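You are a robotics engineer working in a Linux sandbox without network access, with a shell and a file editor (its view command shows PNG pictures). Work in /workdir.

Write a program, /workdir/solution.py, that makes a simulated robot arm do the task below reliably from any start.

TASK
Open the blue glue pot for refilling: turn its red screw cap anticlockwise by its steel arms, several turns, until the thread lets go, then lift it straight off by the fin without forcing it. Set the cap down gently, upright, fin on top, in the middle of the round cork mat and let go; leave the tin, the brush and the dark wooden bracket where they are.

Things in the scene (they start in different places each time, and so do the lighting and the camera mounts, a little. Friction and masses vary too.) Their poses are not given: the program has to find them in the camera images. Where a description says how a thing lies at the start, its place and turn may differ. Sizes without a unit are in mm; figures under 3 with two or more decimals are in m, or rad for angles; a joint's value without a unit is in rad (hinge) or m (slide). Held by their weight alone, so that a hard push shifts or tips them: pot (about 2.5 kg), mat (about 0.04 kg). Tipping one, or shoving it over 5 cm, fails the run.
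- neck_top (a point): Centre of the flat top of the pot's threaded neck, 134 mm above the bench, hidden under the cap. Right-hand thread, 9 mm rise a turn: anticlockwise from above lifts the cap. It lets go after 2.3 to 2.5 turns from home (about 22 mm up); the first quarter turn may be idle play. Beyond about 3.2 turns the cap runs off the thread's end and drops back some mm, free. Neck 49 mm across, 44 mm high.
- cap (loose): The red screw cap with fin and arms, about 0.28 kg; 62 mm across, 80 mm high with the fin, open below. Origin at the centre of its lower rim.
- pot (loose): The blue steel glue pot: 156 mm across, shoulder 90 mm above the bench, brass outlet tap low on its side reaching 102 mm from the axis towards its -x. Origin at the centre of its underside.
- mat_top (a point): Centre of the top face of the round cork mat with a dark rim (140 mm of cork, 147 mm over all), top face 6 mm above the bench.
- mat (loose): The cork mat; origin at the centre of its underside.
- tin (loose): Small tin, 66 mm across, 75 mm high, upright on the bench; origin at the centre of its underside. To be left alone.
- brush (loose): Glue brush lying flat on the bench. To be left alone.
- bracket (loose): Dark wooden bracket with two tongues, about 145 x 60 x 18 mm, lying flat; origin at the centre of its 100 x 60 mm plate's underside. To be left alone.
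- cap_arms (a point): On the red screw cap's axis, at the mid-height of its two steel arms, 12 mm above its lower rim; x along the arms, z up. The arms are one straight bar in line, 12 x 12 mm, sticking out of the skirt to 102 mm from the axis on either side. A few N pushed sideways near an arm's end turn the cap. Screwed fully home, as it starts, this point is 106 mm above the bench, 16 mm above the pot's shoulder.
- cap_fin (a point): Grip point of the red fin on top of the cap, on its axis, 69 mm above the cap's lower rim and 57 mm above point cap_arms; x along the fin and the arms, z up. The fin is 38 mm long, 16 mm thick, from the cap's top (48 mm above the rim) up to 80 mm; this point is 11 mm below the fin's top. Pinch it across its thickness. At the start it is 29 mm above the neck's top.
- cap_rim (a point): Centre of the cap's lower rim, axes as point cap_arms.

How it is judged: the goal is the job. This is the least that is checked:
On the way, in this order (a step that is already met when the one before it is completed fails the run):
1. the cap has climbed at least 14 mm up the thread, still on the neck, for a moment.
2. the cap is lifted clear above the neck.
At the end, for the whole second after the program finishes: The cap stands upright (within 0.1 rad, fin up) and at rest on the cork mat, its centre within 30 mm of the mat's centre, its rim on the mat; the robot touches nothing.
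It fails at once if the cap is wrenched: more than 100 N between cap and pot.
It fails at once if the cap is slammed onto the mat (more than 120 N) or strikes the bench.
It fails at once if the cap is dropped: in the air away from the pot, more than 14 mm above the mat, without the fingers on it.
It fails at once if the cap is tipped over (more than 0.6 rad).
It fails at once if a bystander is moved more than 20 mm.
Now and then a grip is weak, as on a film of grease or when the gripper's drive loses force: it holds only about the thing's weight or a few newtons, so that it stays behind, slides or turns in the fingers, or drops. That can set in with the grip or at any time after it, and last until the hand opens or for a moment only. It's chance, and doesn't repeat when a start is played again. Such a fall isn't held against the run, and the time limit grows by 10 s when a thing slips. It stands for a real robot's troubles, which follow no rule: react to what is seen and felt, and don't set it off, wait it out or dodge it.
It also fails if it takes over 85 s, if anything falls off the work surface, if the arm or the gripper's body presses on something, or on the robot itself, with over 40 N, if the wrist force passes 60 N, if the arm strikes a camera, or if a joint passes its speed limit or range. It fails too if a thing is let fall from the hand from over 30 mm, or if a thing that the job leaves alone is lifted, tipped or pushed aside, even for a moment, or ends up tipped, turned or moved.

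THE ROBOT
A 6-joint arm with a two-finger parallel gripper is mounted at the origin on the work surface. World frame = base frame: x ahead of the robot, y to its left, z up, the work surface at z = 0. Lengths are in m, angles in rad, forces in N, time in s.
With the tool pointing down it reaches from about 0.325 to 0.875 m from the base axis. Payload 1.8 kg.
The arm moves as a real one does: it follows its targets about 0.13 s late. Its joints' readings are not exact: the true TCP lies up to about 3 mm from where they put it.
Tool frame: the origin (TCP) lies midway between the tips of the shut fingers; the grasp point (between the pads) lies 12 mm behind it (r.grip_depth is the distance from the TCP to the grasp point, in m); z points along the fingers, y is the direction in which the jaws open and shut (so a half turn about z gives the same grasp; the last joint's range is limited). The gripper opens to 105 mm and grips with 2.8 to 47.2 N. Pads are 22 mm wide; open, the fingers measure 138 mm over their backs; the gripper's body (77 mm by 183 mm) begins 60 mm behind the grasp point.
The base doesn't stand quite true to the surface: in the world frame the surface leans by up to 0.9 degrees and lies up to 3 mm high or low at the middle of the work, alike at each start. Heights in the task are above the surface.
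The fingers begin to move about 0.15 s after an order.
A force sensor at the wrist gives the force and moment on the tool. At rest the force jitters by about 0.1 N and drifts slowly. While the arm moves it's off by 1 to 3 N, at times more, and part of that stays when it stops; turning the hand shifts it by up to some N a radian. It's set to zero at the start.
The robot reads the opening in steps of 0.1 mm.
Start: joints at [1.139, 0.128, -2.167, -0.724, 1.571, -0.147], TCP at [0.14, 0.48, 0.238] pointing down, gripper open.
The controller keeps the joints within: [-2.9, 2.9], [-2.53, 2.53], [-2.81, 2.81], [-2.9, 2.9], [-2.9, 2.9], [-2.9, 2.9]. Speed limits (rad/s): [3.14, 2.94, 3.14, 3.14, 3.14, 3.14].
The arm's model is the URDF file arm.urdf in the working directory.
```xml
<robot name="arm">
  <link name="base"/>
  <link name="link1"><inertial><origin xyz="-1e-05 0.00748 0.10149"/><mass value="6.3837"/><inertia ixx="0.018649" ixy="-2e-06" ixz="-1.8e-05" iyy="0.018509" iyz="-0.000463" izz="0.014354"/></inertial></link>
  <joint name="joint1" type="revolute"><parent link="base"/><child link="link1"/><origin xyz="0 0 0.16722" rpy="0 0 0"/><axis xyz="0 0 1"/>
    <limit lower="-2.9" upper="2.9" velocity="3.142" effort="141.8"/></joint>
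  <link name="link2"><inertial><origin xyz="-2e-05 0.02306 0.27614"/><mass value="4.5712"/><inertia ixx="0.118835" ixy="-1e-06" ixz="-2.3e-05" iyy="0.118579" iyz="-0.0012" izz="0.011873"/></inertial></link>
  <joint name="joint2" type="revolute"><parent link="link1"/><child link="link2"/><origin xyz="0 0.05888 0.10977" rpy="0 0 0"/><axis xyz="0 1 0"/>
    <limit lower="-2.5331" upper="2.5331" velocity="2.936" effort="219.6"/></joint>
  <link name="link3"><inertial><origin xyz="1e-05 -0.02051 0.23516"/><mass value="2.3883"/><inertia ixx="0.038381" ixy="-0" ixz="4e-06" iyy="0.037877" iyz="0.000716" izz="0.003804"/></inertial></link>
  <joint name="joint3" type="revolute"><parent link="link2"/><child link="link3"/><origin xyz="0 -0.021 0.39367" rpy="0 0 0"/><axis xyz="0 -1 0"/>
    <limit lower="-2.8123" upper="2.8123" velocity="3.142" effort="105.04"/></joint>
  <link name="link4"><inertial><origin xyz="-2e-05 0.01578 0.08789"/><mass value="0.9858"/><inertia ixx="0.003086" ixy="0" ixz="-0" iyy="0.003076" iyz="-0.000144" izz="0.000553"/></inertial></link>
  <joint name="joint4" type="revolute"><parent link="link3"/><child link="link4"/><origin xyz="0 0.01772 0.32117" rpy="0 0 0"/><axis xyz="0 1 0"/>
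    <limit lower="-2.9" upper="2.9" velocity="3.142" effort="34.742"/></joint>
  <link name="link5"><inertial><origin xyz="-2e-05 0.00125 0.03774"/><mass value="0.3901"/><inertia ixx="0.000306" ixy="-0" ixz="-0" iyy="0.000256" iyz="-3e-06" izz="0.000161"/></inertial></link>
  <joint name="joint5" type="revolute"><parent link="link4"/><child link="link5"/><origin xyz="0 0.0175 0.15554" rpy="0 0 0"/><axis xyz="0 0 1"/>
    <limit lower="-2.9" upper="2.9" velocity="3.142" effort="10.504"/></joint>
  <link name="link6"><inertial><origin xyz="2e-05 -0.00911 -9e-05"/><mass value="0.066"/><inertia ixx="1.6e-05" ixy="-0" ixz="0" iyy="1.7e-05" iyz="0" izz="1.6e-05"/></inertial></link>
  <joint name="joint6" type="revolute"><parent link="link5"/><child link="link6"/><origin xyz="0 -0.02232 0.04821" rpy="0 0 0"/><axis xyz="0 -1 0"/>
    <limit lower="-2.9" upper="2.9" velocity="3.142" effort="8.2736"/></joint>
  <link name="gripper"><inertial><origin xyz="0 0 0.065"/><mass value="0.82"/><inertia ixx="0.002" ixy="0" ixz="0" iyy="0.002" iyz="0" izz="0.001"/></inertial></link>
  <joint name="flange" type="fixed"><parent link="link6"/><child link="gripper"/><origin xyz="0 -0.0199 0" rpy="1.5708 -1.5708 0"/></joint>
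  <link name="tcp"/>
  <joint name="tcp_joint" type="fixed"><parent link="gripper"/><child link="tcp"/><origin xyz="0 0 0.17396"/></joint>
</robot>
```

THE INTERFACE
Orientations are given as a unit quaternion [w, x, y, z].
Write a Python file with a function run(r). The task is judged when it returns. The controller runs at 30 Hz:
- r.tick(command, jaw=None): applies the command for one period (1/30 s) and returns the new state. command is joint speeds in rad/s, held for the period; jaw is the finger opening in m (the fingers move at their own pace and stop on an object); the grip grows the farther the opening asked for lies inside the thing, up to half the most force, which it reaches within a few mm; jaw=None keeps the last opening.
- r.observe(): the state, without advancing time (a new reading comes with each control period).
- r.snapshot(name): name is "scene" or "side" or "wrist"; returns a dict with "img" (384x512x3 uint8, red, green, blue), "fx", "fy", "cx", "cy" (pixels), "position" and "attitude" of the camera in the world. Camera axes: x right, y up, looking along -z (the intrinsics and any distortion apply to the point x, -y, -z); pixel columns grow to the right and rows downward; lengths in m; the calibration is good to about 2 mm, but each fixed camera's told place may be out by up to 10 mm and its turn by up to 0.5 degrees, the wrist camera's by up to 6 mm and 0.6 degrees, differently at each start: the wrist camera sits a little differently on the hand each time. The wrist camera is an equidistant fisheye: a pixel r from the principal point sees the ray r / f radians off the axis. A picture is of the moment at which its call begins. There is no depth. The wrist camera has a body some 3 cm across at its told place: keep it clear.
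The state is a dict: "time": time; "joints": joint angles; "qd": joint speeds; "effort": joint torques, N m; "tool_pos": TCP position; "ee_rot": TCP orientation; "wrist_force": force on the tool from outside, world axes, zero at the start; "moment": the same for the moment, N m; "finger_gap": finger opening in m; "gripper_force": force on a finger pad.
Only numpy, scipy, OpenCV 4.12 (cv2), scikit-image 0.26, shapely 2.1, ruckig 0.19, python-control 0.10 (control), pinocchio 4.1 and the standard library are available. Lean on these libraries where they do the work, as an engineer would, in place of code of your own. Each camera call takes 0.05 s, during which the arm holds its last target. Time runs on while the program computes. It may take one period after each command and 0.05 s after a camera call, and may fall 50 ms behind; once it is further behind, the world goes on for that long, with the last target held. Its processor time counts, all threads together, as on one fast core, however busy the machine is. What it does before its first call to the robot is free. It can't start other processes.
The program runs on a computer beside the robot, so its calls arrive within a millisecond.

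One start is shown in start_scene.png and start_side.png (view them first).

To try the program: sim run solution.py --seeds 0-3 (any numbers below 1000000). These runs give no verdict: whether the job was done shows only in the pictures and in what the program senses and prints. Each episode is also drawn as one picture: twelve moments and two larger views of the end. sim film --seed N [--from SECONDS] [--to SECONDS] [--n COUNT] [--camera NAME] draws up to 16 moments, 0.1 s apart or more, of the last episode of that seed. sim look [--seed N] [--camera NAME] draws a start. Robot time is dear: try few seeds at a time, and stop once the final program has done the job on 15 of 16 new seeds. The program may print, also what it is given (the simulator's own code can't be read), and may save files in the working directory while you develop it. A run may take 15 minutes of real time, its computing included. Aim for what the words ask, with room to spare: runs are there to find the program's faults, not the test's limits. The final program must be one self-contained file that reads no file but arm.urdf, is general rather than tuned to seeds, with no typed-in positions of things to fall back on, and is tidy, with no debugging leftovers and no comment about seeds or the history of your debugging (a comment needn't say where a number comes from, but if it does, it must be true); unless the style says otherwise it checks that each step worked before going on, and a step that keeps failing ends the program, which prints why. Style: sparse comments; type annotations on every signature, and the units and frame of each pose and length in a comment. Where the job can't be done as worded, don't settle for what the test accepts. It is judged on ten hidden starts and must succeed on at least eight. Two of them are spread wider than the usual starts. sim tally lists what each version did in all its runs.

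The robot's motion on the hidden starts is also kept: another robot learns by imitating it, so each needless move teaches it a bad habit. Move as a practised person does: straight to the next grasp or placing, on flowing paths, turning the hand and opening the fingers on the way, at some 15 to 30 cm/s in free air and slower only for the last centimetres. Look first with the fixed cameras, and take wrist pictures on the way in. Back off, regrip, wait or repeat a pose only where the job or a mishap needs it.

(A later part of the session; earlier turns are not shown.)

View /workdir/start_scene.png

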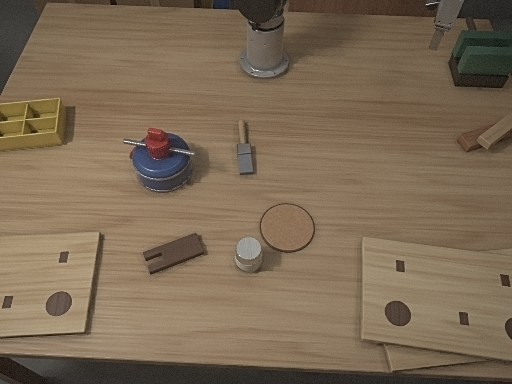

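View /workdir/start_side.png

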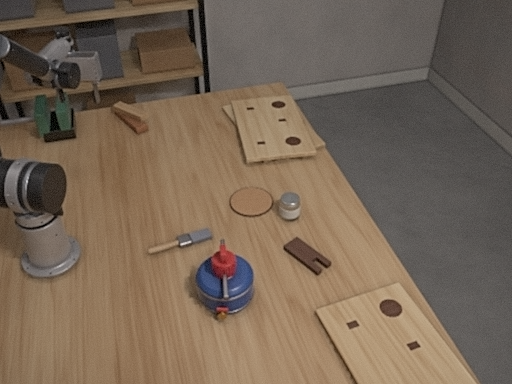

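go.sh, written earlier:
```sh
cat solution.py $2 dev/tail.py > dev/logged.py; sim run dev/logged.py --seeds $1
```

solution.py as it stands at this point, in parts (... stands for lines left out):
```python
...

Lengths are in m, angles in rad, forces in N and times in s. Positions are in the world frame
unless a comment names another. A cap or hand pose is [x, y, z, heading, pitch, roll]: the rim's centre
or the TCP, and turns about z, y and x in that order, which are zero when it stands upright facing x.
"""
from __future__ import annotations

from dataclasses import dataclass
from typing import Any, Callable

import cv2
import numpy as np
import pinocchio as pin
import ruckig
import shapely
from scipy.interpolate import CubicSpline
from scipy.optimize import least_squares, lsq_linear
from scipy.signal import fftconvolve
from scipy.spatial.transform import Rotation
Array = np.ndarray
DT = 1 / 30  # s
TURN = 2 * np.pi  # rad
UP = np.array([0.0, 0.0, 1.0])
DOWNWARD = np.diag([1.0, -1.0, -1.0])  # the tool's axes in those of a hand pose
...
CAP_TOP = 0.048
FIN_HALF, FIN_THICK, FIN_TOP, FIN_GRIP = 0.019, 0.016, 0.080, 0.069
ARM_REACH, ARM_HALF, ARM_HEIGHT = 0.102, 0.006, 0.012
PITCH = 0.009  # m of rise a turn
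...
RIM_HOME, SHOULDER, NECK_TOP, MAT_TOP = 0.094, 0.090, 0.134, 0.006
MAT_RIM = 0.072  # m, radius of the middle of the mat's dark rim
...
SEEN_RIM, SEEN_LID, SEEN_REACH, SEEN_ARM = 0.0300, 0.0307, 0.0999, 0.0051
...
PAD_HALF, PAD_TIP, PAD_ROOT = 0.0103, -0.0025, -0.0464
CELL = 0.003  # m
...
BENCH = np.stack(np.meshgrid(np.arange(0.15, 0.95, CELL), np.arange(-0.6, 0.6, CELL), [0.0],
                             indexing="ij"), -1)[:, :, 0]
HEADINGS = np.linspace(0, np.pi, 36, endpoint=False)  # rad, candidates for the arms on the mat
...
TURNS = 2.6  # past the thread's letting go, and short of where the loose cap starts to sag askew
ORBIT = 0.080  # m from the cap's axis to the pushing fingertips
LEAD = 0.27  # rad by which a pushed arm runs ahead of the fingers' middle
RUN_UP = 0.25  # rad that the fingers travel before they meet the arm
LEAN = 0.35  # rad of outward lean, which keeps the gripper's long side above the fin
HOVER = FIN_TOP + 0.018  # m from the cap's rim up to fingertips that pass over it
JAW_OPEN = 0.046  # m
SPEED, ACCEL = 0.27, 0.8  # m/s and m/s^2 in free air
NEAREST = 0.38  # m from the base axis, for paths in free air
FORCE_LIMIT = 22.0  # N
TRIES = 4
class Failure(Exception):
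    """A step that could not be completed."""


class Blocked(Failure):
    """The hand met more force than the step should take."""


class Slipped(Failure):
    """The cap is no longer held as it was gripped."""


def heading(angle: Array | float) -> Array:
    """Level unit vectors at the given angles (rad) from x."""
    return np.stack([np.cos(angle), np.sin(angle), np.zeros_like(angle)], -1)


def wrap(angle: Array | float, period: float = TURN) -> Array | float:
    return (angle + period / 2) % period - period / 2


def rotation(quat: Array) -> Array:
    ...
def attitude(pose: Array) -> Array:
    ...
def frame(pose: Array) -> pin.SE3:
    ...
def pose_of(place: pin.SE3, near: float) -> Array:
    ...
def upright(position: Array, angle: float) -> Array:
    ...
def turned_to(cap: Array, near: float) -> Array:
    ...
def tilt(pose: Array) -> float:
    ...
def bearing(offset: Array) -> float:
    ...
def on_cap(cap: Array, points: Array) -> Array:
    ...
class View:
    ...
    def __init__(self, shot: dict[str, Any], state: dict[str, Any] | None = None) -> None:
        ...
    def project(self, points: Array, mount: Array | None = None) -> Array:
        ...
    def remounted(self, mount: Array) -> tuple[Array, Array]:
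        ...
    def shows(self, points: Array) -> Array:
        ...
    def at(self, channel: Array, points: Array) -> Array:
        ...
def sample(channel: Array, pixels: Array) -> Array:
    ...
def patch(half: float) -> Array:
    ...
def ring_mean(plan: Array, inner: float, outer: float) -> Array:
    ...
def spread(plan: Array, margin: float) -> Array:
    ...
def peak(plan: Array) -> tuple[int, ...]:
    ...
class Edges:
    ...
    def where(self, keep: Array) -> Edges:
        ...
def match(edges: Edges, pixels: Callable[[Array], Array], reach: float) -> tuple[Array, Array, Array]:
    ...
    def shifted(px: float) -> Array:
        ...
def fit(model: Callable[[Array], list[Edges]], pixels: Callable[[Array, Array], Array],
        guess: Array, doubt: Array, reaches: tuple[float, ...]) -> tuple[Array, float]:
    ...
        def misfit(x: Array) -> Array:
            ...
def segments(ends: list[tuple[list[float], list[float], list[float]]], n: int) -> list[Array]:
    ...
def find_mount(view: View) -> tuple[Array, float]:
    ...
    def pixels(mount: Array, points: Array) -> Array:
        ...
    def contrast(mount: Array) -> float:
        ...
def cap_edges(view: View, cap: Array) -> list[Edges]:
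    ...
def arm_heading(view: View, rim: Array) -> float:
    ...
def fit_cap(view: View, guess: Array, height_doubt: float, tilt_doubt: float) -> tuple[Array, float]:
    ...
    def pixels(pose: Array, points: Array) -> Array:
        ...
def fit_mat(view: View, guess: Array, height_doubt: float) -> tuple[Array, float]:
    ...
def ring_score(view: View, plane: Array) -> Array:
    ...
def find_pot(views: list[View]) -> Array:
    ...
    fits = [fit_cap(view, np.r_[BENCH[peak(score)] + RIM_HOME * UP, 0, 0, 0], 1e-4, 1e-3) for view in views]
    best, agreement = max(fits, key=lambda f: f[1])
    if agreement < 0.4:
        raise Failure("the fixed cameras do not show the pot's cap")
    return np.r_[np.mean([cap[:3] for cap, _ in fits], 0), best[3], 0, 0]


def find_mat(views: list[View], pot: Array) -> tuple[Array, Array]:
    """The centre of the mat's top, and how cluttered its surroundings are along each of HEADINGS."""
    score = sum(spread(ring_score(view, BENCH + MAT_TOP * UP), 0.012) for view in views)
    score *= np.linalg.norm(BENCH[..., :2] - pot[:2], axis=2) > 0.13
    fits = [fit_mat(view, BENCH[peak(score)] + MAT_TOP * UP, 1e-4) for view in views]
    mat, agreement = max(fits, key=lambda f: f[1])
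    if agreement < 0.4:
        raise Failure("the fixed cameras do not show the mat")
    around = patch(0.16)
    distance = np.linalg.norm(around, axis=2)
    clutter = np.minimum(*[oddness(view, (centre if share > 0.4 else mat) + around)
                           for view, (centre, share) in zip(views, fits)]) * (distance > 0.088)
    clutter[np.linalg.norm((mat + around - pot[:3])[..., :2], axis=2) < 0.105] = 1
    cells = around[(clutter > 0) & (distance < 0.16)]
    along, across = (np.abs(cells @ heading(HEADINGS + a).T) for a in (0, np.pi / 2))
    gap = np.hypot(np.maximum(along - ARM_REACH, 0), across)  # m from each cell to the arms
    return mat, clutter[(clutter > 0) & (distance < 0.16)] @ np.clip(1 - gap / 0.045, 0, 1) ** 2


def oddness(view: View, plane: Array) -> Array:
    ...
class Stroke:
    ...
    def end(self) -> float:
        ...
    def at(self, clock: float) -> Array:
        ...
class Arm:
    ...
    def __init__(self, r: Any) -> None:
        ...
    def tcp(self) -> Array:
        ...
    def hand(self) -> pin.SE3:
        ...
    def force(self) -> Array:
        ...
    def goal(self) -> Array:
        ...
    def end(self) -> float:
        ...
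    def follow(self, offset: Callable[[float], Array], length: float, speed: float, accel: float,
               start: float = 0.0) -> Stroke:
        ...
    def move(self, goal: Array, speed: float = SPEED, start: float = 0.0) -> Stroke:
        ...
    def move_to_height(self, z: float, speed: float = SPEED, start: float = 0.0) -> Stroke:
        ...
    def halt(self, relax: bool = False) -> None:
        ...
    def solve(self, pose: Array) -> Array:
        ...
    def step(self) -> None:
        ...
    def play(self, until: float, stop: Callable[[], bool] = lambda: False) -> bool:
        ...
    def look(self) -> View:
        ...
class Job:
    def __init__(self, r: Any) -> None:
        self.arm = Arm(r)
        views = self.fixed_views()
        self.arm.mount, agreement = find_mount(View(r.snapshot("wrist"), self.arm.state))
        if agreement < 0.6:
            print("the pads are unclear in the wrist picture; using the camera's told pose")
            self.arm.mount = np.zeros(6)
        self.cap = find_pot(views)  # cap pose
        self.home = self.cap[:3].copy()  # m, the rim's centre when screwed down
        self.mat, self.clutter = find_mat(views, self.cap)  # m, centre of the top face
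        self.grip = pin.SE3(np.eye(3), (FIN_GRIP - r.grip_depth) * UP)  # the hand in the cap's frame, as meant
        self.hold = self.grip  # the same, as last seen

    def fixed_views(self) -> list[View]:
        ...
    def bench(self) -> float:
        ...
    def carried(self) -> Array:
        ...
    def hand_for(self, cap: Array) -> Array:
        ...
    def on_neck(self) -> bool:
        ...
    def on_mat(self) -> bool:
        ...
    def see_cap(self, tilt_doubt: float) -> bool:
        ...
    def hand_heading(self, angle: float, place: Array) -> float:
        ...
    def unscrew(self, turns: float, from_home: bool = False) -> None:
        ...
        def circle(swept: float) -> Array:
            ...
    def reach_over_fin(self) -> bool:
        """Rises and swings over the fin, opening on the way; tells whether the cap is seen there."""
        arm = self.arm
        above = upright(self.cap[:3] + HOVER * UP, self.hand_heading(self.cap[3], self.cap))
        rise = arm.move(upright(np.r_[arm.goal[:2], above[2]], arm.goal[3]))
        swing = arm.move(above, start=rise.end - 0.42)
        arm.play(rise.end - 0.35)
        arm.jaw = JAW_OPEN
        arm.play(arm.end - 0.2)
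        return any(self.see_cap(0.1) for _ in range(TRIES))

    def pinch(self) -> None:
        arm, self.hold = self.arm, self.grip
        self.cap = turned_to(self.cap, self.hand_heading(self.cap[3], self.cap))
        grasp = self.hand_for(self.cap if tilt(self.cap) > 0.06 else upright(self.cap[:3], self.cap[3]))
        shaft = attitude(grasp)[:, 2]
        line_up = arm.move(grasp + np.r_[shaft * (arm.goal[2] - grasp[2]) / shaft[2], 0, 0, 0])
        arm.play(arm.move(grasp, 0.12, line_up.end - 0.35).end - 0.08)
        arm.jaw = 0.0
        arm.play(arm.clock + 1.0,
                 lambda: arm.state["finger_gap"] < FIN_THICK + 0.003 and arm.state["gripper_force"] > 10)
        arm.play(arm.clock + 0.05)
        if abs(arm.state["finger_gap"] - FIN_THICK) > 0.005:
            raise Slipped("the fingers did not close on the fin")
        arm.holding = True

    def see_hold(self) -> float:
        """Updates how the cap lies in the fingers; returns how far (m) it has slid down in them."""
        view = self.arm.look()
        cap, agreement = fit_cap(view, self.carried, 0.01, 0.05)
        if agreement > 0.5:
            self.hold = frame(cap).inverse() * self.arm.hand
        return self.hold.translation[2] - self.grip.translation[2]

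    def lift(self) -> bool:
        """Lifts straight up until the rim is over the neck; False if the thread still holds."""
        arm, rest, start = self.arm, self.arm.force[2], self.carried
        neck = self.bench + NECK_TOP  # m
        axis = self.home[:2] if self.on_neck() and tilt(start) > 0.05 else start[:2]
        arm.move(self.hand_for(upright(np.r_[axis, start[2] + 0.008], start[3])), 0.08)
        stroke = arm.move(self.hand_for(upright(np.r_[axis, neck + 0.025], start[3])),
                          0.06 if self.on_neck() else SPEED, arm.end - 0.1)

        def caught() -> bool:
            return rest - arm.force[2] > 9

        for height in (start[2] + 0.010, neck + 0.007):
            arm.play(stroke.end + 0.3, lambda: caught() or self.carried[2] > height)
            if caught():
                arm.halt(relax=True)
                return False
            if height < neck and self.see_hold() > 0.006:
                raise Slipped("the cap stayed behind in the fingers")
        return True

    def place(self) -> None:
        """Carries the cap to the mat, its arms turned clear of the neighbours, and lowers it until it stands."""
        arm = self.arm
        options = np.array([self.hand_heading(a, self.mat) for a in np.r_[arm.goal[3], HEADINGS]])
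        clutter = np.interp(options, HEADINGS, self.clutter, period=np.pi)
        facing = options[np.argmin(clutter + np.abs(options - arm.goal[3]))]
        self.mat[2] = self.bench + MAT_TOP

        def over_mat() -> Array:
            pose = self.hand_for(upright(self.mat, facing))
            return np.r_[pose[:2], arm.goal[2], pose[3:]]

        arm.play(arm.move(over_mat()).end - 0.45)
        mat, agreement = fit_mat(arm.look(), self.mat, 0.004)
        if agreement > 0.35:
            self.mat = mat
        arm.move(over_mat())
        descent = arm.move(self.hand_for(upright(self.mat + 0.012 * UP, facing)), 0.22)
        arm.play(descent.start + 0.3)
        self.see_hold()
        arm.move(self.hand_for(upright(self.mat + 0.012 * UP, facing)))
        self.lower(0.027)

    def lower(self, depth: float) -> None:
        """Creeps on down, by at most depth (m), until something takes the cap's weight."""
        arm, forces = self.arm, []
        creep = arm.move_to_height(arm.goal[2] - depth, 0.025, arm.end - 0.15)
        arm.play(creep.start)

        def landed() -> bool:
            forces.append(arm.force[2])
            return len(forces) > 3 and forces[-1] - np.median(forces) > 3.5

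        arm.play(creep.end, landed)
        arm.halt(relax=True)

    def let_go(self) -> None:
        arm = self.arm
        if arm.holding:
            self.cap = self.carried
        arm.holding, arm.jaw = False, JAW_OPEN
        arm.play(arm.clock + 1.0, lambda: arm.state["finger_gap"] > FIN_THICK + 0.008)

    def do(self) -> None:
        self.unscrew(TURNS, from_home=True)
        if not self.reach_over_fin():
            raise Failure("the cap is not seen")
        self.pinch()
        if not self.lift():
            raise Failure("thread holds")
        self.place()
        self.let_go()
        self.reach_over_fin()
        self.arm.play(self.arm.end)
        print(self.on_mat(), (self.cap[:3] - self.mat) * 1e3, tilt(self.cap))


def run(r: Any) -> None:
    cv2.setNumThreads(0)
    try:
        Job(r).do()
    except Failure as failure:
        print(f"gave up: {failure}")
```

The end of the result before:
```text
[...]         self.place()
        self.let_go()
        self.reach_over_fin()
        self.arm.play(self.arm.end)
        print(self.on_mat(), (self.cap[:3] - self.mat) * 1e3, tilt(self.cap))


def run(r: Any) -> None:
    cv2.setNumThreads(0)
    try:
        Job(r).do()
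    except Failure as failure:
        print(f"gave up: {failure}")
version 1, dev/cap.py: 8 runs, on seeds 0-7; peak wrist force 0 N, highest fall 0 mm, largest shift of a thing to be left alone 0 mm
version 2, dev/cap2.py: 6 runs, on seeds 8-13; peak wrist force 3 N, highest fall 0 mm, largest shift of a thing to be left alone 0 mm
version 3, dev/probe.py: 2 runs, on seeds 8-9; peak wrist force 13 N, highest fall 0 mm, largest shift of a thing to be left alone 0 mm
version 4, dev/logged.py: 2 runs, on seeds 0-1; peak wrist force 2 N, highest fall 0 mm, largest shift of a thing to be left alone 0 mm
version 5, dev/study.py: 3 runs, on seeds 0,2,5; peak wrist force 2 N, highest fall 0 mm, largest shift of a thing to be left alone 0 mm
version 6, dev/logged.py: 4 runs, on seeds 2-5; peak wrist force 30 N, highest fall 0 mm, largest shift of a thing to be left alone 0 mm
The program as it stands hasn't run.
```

```bash
cd /workdir; python3 - <<'E'
s=open('solution.py').read()
s=s.replace('''class Slipped(Failure):
    """The cap is no longer held as it was gripped."""
''','''class Slipped(Failure):
    """The cap is no longer held as it was gripped."""


class Caught(Failure):
    """The thread still holds the cap."""
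''')
s=s.replace('''def find_mat(''','''def find_fallen(views: list[View], bench: float) -> Array:
    """The middle (m) of the red body on which the pictures agree best, at any height it can rest at."""
    best, middle = 0.0, None
    for z in bench + np.arange(0.03, 0.19, 0.025):
        reds = [ring_mean(np.clip(view.at(view.red, BENCH + z * UP) - 0.15, 0, 0.1), 0, 0.03) for view in views]
        score = sum(np.sqrt(red.clip(0)) for red in reds)
        if score.max() > best:
            best, middle = score.max(), BENCH[peak(score)] + z * UP
    if best < 0.25:
        raise Failure("the cap has fallen where no camera shows it")
    return middle


def find_mat(''')
s=s.replace('''        self.hold = self.grip  # the same, as last seen
''','''        self.hold = self.grip  # the same, as last seen
        self.idle_force = 0.0  # N, upward reading of the empty hand just before the pinch
''')
s=s.replace("        swing = arm.move(above, start=rise.end - 0.42)\n","        arm.move(above, start=rise.end - 0.42)\n")
a=s.index("    def pinch(");b=s.index("def run(")
s=s[:a]+'''    def pinch(self) -> None:
        """Comes down along the cap's own axis and closes on the fin."""
        arm, self.hold = self.arm, self.grip
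        self.cap = turned_to(self.cap, self.hand_heading(self.cap[3], self.cap))
        if tilt(self.cap) < 0.07:
            self.cap = upright(self.cap[:3], self.cap[3])
        grasp = self.hand_for(self.cap)
        shaft = attitude(grasp)[:, 2]
        line_up = arm.move(grasp + np.r_[shaft * (arm.goal[2] - grasp[2]) / shaft[2], 0, 0, 0])
        arm.play(arm.move(grasp, 0.12, line_up.end - 0.3).end - 0.03)
        arm.jaw = 0.0
        arm.play(arm.clock + 0.15)
        self.idle_force = arm.force[2]
        arm.play(arm.clock + 0.6,
                 lambda: arm.state["finger_gap"] < FIN_THICK + 0.002 and arm.state["gripper_force"] > 10)
        if abs(arm.state["finger_gap"] - FIN_THICK) > 0.004:
            raise Slipped("the fingers did not close on the fin")
        arm.holding = True

    def shifted(self, view: View) -> bool:
        """Whether a wrist picture shows the cap slid or turned in the fingers; if so the hold is updated."""
        believed = self.carried
        cap, agreement = fit_cap(view, believed, 0.01, 0.05)
        moved = believed[2] - cap[2] > 0.006 or abs(cap[4] - believed[4]) > 0.12
        if agreement > 0.5 and moved:
            self.hold = frame(cap).inverse() * self.arm.hand
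        return agreement > 0.5 and moved

    def lift(self) -> None:
        """Lifts straight up, righting a cap that sits askew, until the rim is over the neck's top."""
        arm, start, on_neck = self.arm, self.cap, self.on_neck()
        neck = self.bench + NECK_TOP  # m
        axis = self.home[:2] if on_neck and tilt(start) > 0 else start[:2]
        if tilt(start) > 0:
            arm.move(self.hand_for(upright(np.r_[axis, start[2] + 0.008], start[3])), 0.08)
        top = upright(np.r_[axis, max(neck, start[2]) + 0.025], start[3])
        stroke = arm.move(self.hand_for(top), 0.06 if on_neck else SPEED, arm.end - 0.15)

        def caught() -> bool:
            return on_neck and self.idle_force - arm.force[2] > 10

        def rise_to(height: float) -> None:
            arm.play(stroke.end + 0.3, lambda: caught() or self.carried[2] > height)
            if caught():
                arm.halt(relax=True)
                raise Caught("the thread still holds the cap")

        rise_to(start[2] + 0.010)
        if self.shifted(arm.look()):
            arm.halt()
            raise Slipped("the cap is sliding in the fingers")
        rise_to(neck + 0.007)

    def place(self) -> None:
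        """Carries the cap to the mat, its arms turned clear of the neighbours, and lowers it until it stands."""
        arm = self.arm
        options = np.array([self.hand_heading(a, self.mat) for a in np.r_[arm.goal[3], HEADINGS]])
        clutter = np.interp(options, HEADINGS, self.clutter, period=np.pi)
        facing = options[np.argmin(clutter + np.abs(options - arm.goal[3]))]
        self.mat[2] = self.bench + MAT_TOP

        def over_mat(height: float) -> Array:
            return self.hand_for(upright(self.mat + height * UP, facing))

        carry = arm.move(np.r_[over_mat(0)[:2], arm.goal[2], over_mat(0)[3:]])
        arm.play(carry.end - 0.35)
        self.shifted(arm.look())
        descent = arm.move(over_mat(0.007), 0.22)
        arm.play(descent.start + 0.5)
        mat, agreement = fit_mat(arm.look(), self.mat, 0.01)
        if agreement > 0.35:
            self.mat = mat
        arm.move(over_mat(0.007))
        if not self.lower(0.03):
            raise Slipped("the cap was not felt to land")

    def lower(self, depth: float) -> bool:
        """Ends the motion in a creep down, by at most depth (m); tells whether the cap was felt to land."""
        arm, forces = self.arm, []
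        creep = arm.move_to_height(arm.goal[2] - depth, 0.014, arm.end - 0.1)

        def landed() -> bool:
            forces.append(arm.force[2])
            return len(forces) > 3 and forces[-1] - np.median(forces) > 3.5

        felt = arm.play(creep.end, landed)
        arm.halt(relax=felt)
        return felt

    def let_go(self) -> None:
        arm = self.arm
        self.cap = self.carried
        arm.holding, arm.jaw = False, JAW_OPEN
        arm.play(arm.clock + 1.0, lambda: arm.state["finger_gap"] > FIN_THICK + 0.006)

    def recover(self) -> None:
        """After a slip: stands a cap that is still held back where it was, opens, and finds the cap again."""
        arm, was = self.arm, self.cap
        if arm.holding:
            arm.move_to_height(min(arm.goal[2], self.hand_for(was)[2] + 0.002), 0.06)
            with suppress(Slipped):
                self.lower(0.006)
        self.let_go()
        for self.cap in (was, upright(np.r_[self.cap[:2], self.mat[2]], self.cap[3])):
            if self.see_cap(0.1):
                return
        arm.play(arm.move_to_height(max(arm.goal[2], self.bench + NECK_TOP + HOVER)).end)
        middle = find_fallen(self.fixed_views() + [arm.look()], self.bench)
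        self.cap = upright(middle - 0.035 * UP, arm.goal[3])
        arm.play(arm.move(upright(np.r_[middle[:2], arm.goal[2]], self.hand_heading(arm.goal[3], middle))).end)
        if not any(self.see_cap(0.1) for _ in range(TRIES)) or tilt(self.cap) > 0.6:
            raise Failure("the cap has fallen over, and its fin cannot be pinched")

    def do(self) -> None:
        self.unscrew(TURNS, from_home=True)
        for _ in range(2 * TRIES):
            if not self.reach_over_fin():
                raise Failure("the wrist camera does not show the cap")
            climbed = self.cap[2] - self.home[2]
            if self.on_mat():
                self.arm.play(self.arm.end)
                print(f"done: the cap stands {1000 * np.linalg.norm((self.cap[:3] - self.mat)[:2]):.0f} mm "
                      "from the mat's middle")
                return
            if self.on_neck() and climbed < 0.017:
                print(f"the cap has climbed only {1000 * climbed:.0f} mm; turning on")
                self.unscrew(TURNS - climbed / PITCH)
                continue
            try:
                self.pinch()
                self.lift()
                self.place()
                self.let_go()
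            except Caught as trouble:
                print(f"{trouble}; turning on")
                self.let_go()
                self.reach_over_fin()
                self.unscrew(0.3)
            except (Slipped, Blocked) as trouble:
                print(f"{trouble}; taking it afresh")
                self.recover()
        raise Failure("the cap is still not on the mat after many tries")


'''+s[b:]
s=s.replace("from dataclasses","from contextlib import suppress\nfrom dataclasses")
open('solution.py','w').write(s)
E
sh dev/go.sh 2-7 | grep -v drawn | tee out.txt
```

```text
seed 2: ran (17.73 s, 0.13 s of it while the program computed)
  peaks (forces smoothed over 0.04 s; joint_speed as a share of its limit): {'wrist_N': 13.18, 'joint_speed': 0.58}
  printed:
    2.28 fit_cap guess [565.2  77.7  94. ] [209.  -0.  -0.] ->d [-10.   -9.3  -7.1] [-1.5 -0.   0. ] 0.84
    2.7 fit_cap guess [555.2  68.4  86.9] [207.5  -0.    0. ] ->d [-0.6  1.2  2.7] [ 0.2 -0.   0. ] 0.77
    10.38 end unscrew maxF 3.5 tcp [613.3 121.2 112. ] gap 0.5 gf 0.1
    11.65 fit_cap guess [554.6  69.7 113. ] [1143.7    0.     0. ] ->d [ 0.5  0.4 -1.5] [ 5.8  0.7 -0.8] 0.82
    11.65 end reach_over_fin maxF 2.5 tcp [560.8  81.7 213.2] gap 46.0 gf 0.0
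    12.73 end pinch maxF 4.1 tcp [556.1  70.6 171.7] gap 15.9 gf 23.5
    13.27 fit_cap guess [552.7  69.9 126.9] [69.4  0.1  0.4] ->d [-0.6 -1.2 -1.7] [-0.6  2.  -0.5] 0.73
    13.38 end lift maxF 8.4 tcp [554.6  69.9 194.8] gap 15.9 gf 23.6
    14.25 fit_cap guess [605.9 -62.9 160.7] [66.2 -0.1 -0.6] ->d [-0.5 -1.2 -2.3] [-0.3  1.6 -0.8] 0.9
    14.83 fit_mat guess [ 624.2 -115.7    1.6] [] ->d [-4.4 -9.8 -3.8] [] 0.7
    15.62 end place maxF 5.0 tcp [ 622.5 -126.5   63.1] gap 15.9 gf 23.6
    15.85 end let_go maxF 14.5 tcp [ 621.4 -126.1   61.2] gap 24.9 gf 0.0
    16.25 fit_cap guess [ 622.9 -126.6    5.6] [65.  -0.  -0.5] ->d [ 0.5 -0.9 -2.3] [-0.2  0.3 -1.2] 0.89
    16.25 end reach_over_fin maxF 1.6 tcp [ 622.2 -126.3   80.6] gap 46.0 gf 0.0
    done: the cap stands 4 mm from the mat's middle
    data/r_226228436.pkl
seed 3: ran (17.57 s, 0.14 s of it while the program computed)
  peaks (forces smoothed over 0.04 s; joint_speed as a share of its limit): {'wrist_N': 25.29, 'joint_speed': 0.55}
  printed:
    1.59 fit_cap guess [391.1 193.1  94. ] [212.2  -0.   -0. ] ->d [-10.1  14.7  -8.3] [-1.4  0.   0. ] 0.85
    2.01 fit_cap guess [380.9 207.8  85.7] [210.8   0.    0. ] ->d [-0.6  0.5  1.5] [-0.4 -0.   0. ] 0.85
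    9.69 end unscrew maxF 3.5 tcp [435.9 262.2 112.9] gap 0.5 gf 0.2
    10.79 fit_cap guess [380.4 208.3 110.6] [1146.4    0.     0. ] ->d [ 0.  -0.1 -1.8] [ 6.1  0.4 -0.2] 0.81
    10.79 end reach_over_fin maxF 2.9 tcp [391.7 224.2 210.7] gap 46.0 gf 0.0
    11.88 end pinch maxF 3.3 tcp [381.7 209.3 168.3] gap 15.9 gf 23.5
    12.38 fit_cap guess [377.9 207.  123.5] [72.4  0.2  0.2] ->d [-0.  -1.3 -0.6] [-0.4  0.6 -0.3] 0.72
    12.53 end lift maxF 10.9 tcp [379.4 207.7 191.9] gap 15.9 gf 23.6
    13.99 fit_cap guess [405.6 -93.6 156.6] [49.1 -0.2 -0.5] ->d [-0.4 -1.2  1.5] [-0.4  2.6 -1.7] 0.81
    14.57 fit_mat guess [ 409.1 -146.1   -0.8] [] ->d [-11.3   0.8  -2.3] [] 0.67
    15.46 end place maxF 8.8 tcp [ 400.3 -147.1   59.5] gap 15.9 gf 23.6
    15.69 end let_go maxF 31.3 tcp [ 398.7 -146.2   58.1] gap 24.9 gf 0.0
    16.09 fit_cap guess [ 400.7 -147.4    2. ] [45.  -0.1 -0.5] ->d [-0.4 -0.8 -0.9] [-0.2  0.2 -0.5] 0.88
    16.09 end reach_over_fin maxF 2.2 tcp [ 399.1 -146.4   76.3] gap 46.0 gf 0.0
    done: the cap stands 4 mm from the mat's middle
    data/r_226223051.pkl
seed 4: ran (20.33 s, 0.13 s of it while the program computed)
  peaks (forces smoothed over 0.04 s; joint_speed as a share of its limit): {'wrist_N': 6.97, 'joint_speed': 0.49}
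  printed:
    3.32 fit_cap guess [ 493. -258.   94.] [208.1  -0.   -0. ] ->d [ 7.2  6.2 -4.8] [ 0.6 -0.   0. ] 0.89
    3.73 fit_cap guess [ 500.1 -251.8   89.2] [208.7  -0.    0. ] ->d [ 0.3 -1.3  0.7] [0.2 0.  0. ] 0.95
    11.38 end unscrew maxF 6.0 tcp [ 557.5 -199.7  113.6] gap 0.5 gf 0.1
    12.95 fit_cap guess [ 500.4 -253.2  113.3] [1145.    0.    0.] ->d [ 0.7  0.8 -1.7] [-3.9 -0.7 -0.3] 0.85
    12.95 end reach_over_fin maxF 6.0 tcp [ 508.1 -242.9  212.9] gap 46.0 gf 0.0
    13.97 end pinch maxF 5.4 tcp [ 502.3 -252.6  172.1] gap 15.9 gf 23.5
    14.5 fit_cap guess [ 499.3 -251.   127.3] [-119.     0.1   -0.3] ->d [-0.3 -2.4 -1. ] [-0.9  0.6  0.7] 0.81
    14.62 end lift maxF 10.1 tcp [ 500.7 -252.   194.9] gap 15.9 gf 23.6
    16.75 fit_cap guess [583.5 221.2 161.4] [-106.8    0.3    0.5] ->d [-0.7 -2.2 -3.2] [-0.9  3.8 -1.4] 0.81
    17.33 fit_mat guess [591.8 281.3   1.9] [] ->d [ 4.7  2.1 -4.5] [] 0.7
    18.22 end place maxF 7.0 tcp [598.8 284.4  60.7] gap 15.9 gf 23.6
    18.45 end let_go maxF 6.8 tcp [597.4 284.   58.2] gap 24.9 gf 0.0
    18.85 fit_cap guess [599.2 284.6   3.2] [-105.     0.2    0.3] ->d [-0.9 -1.9 -3.5] [-0.4  0.3 -0.7] 0.86
    18.85 end reach_over_fin maxF 4.9 tcp [598.2 284.3  77.7] gap 46.0 gf 0.0
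    done: the cap stands 2 mm from the mat's middle
    data/r_226222379.pkl
seed 5: ran (17.84 s, 0.14 s of it while the program computed)
  peaks (forces smoothed over 0.04 s; joint_speed as a share of its limit): {'wrist_N': 6.75, 'joint_speed': 0.51}
  printed:
    2.89 fit_cap guess [587.5 -98.9  94. ] [98.6 -0.  -0. ] ->d [-0.5  0.7 -7.1] [0.6 0.  0. ] 0.83
    3.31 fit_cap guess [587.  -98.2  86.9] [99.2  0.   0. ] ->d [-0.2  0.7  2.2] [0.3 0.  0. ] 0.84
    10.99 end unscrew maxF 5.8 tcp [ 622.2 -169.4  114.6] gap 0.5 gf 0.1
    12.03 fit_cap guess [586.9 -97.5 112.5] [1035.5    0.     0. ] ->d [ 1.4 -0.2 -0.2] [ 1.2 -0.1 -0.4] 0.81
    12.03 end reach_over_fin maxF 4.1 tcp [ 599.2 -115.   211.4] gap 45.9 gf 0.0
    13.01 end pinch maxF 4.1 tcp [589.1 -98.1 171. ] gap 15.9 gf 23.6
    13.51 fit_cap guess [586.  -97.2 126.8] [-43.3   0.2  -0.2] ->d [-1.2  0.1 -1.3] [ 0.2  0.5 -1.5] 0.7
    13.62 end lift maxF 10.8 tcp [587.8 -97.7 194.3] gap 15.9 gf 23.6
    14.59 fit_cap guess [553.9  66.6 156.5] [-43.2  -0.   -0. ] ->d [-6.9  3.5  4.3] [ 0.7  8.7 -2.4] 0.55
    15.18 fit_mat guess [541.  119.2   1.1] [] ->d [-5.5  7.9 -2.6] [] 0.66
    15.72 end place maxF 7.6 tcp [536.6 128.8  62.7] gap 15.9 gf 23.6
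    15.96 end let_go maxF 6.9 tcp [537.4 129.3  63.5] gap 24.9 gf 0.0
    16.39 fit_cap guess [537.3 128.6   8.9] [-43.1   0.1   0.1] ->d [ 7.1 -3.1 -8.2] [-1.2  0.6 -1.5] 0.88
    16.39 end reach_over_fin maxF 3.5 tcp [532.2 133.6  82.6] gap 46.0 gf 0.0
    done: the cap stands 9 mm from the mat's middle
    data/r_226223046.pkl
seed 6: ran (17.67 s, 0.07 s of it while the program computed)
  peaks (forces smoothed over 0.04 s; joint_speed as a share of its limit): {'wrist_N': 10.39, 'joint_speed': 0.27}
  printed:
    2.36 fit_cap guess [626.2  81.1  94. ] [141.2  -0.   -0. ] ->d [-8.  -2.4 -8.1] [0.5 0.  0. ] 0.82
    2.77 fit_cap guess [618.2  78.7  85.9] [141.7   0.    0. ] ->d [-0.3  0.3  1.6] [0.2 0.  0. ] 0.81
    10.46 end unscrew maxF 5.2 tcp [691.   48.6 113. ] gap 0.5 gf 0.1
    11.43 fit_cap guess [617.8  79.  110.9] [1077.9    0.     0. ] ->d [1.8 1.3 3.3] [-0.4  1.  -1. ] 0.79
    11.43 end reach_over_fin maxF 5.0 tcp [644.6  72.  212.9] gap 45.2 gf 0.0
    12.38 end pinch maxF 4.1 tcp [620.7  80.2 172.7] gap 15.9 gf 23.6
    12.88 fit_cap guess [616.8  79.7 128.2] [-2.6  0.3 -0.1] ->d [-0.4  0.   0.2] [-0.6  1.9 -0.9] 0.8
    12.96 end lift maxF 10.2 tcp [618.3  79.8 193.1] gap 15.9 gf 23.6
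    14.19 fit_cap guess [ 603.7 -156.3  159.6] [-2.3 -0.6 -0.2] ->d [-1.1 -2.  -4.3] [ 0.5  1.2 -3.7] 0.54
    14.78 fit_mat guess [ 597.9 -211.5   -0.5] [] ->d [-10.9   1.3  -0.7] [] 0.64
    15.56 end place maxF 5.8 tcp [ 589.5 -211.2   63.6] gap 15.9 gf 23.6
    15.79 end let_go maxF 11.9 tcp [ 588.6 -210.8   61.8] gap 24.9 gf 0.0
    16.19 fit_cap guess [ 589.9 -211.4    6.1] [-2.5 -0.4 -0.2] ->d [-1.4  0.3 -3. ] [-0.2  1.5  0.1] 0.83
    16.19 end reach_over_fin maxF 4.2 tcp [ 589.1 -211.    81. ] gap 46.0 gf 0.0
    done: the cap stands 2 mm from the mat's middle
    data/r_226257780.pkl
seed 7: ran (18.97 s, 0.07 s of it while the program computed)
  peaks (forces smoothed over 0.04 s; joint_speed as a share of its limit): {'wrist_N': 14.52, 'joint_speed': 0.49}
  printed:
    2.09 fit_cap guess [563.2 209.3  94. ] [255.4  -0.   -0. ] ->d [ 3.5 -0.8 -6. ] [ 2.1 -0.   0. ] 0.87
    2.51 fit_cap guess [566.7 208.6  88. ] [257.5  -0.    0. ] ->d [ 0.6 -0.8  0.4] [-0.1  0.   0. ] 0.9
    10.19 end unscrew maxF 4.6 tcp [563.5 285.9 112. ] gap 0.5 gf 0.1
    11.76 fit_cap guess [567.3 207.7 111.7] [1193.4    0.     0. ] ->d [-0.1  0.7 -1.2] [-3.4 -0.5  0.5] 0.87
    11.76 end reach_over_fin maxF 3.7 tcp [564.7 220.4 211.3] gap 46.0 gf 0.0
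    12.78 end pinch maxF 4.9 tcp [568.1 208.8 170.4] gap 15.9 gf 23.6
    13.31 fit_cap guess [564.8 207.6 125.7] [-69.9   0.1  -0.4] ->d [ 0.3 -0.4 -2.4] [ 0.   0.1 -1. ] 0.85
    13.43 end lift maxF 6.1 tcp [566.7 208.1 193.6] gap 15.9 gf 23.6
    15.36 fit_cap guess [ 459.8 -206.2  157.2] [-70.   -0.2   0.2] ->d [ 0.2 -0.4 -2.2] [ 0.2  0.2 -0.3] 0.85
    15.94 fit_mat guess [ 448.  -259.7    0.3] [] ->d [ 3.6 -3.8 -0.3] [] 0.67
    16.86 end place maxF 7.3 tcp [ 452.7 -265.    61.6] gap 15.9 gf 23.6
    17.09 end let_go maxF 15.9 tcp [ 452.4 -264.7   60.1] gap 24.9 gf 0.0
    17.49 fit_cap guess [ 453.  -265.2    4.1] [-70.   -0.2   0.2] ->d [ 0.1 -0.2 -2.6] [ 0.1  0.8 -1. ] 0.88
    17.49 end reach_over_fin maxF 3.9 tcp [ 451.4 -263.9   78.5] gap 46.0 gf 0.0
    done: the cap stands 2 mm from the mat's middle
    data/r_226256724.pkl
6 run
```

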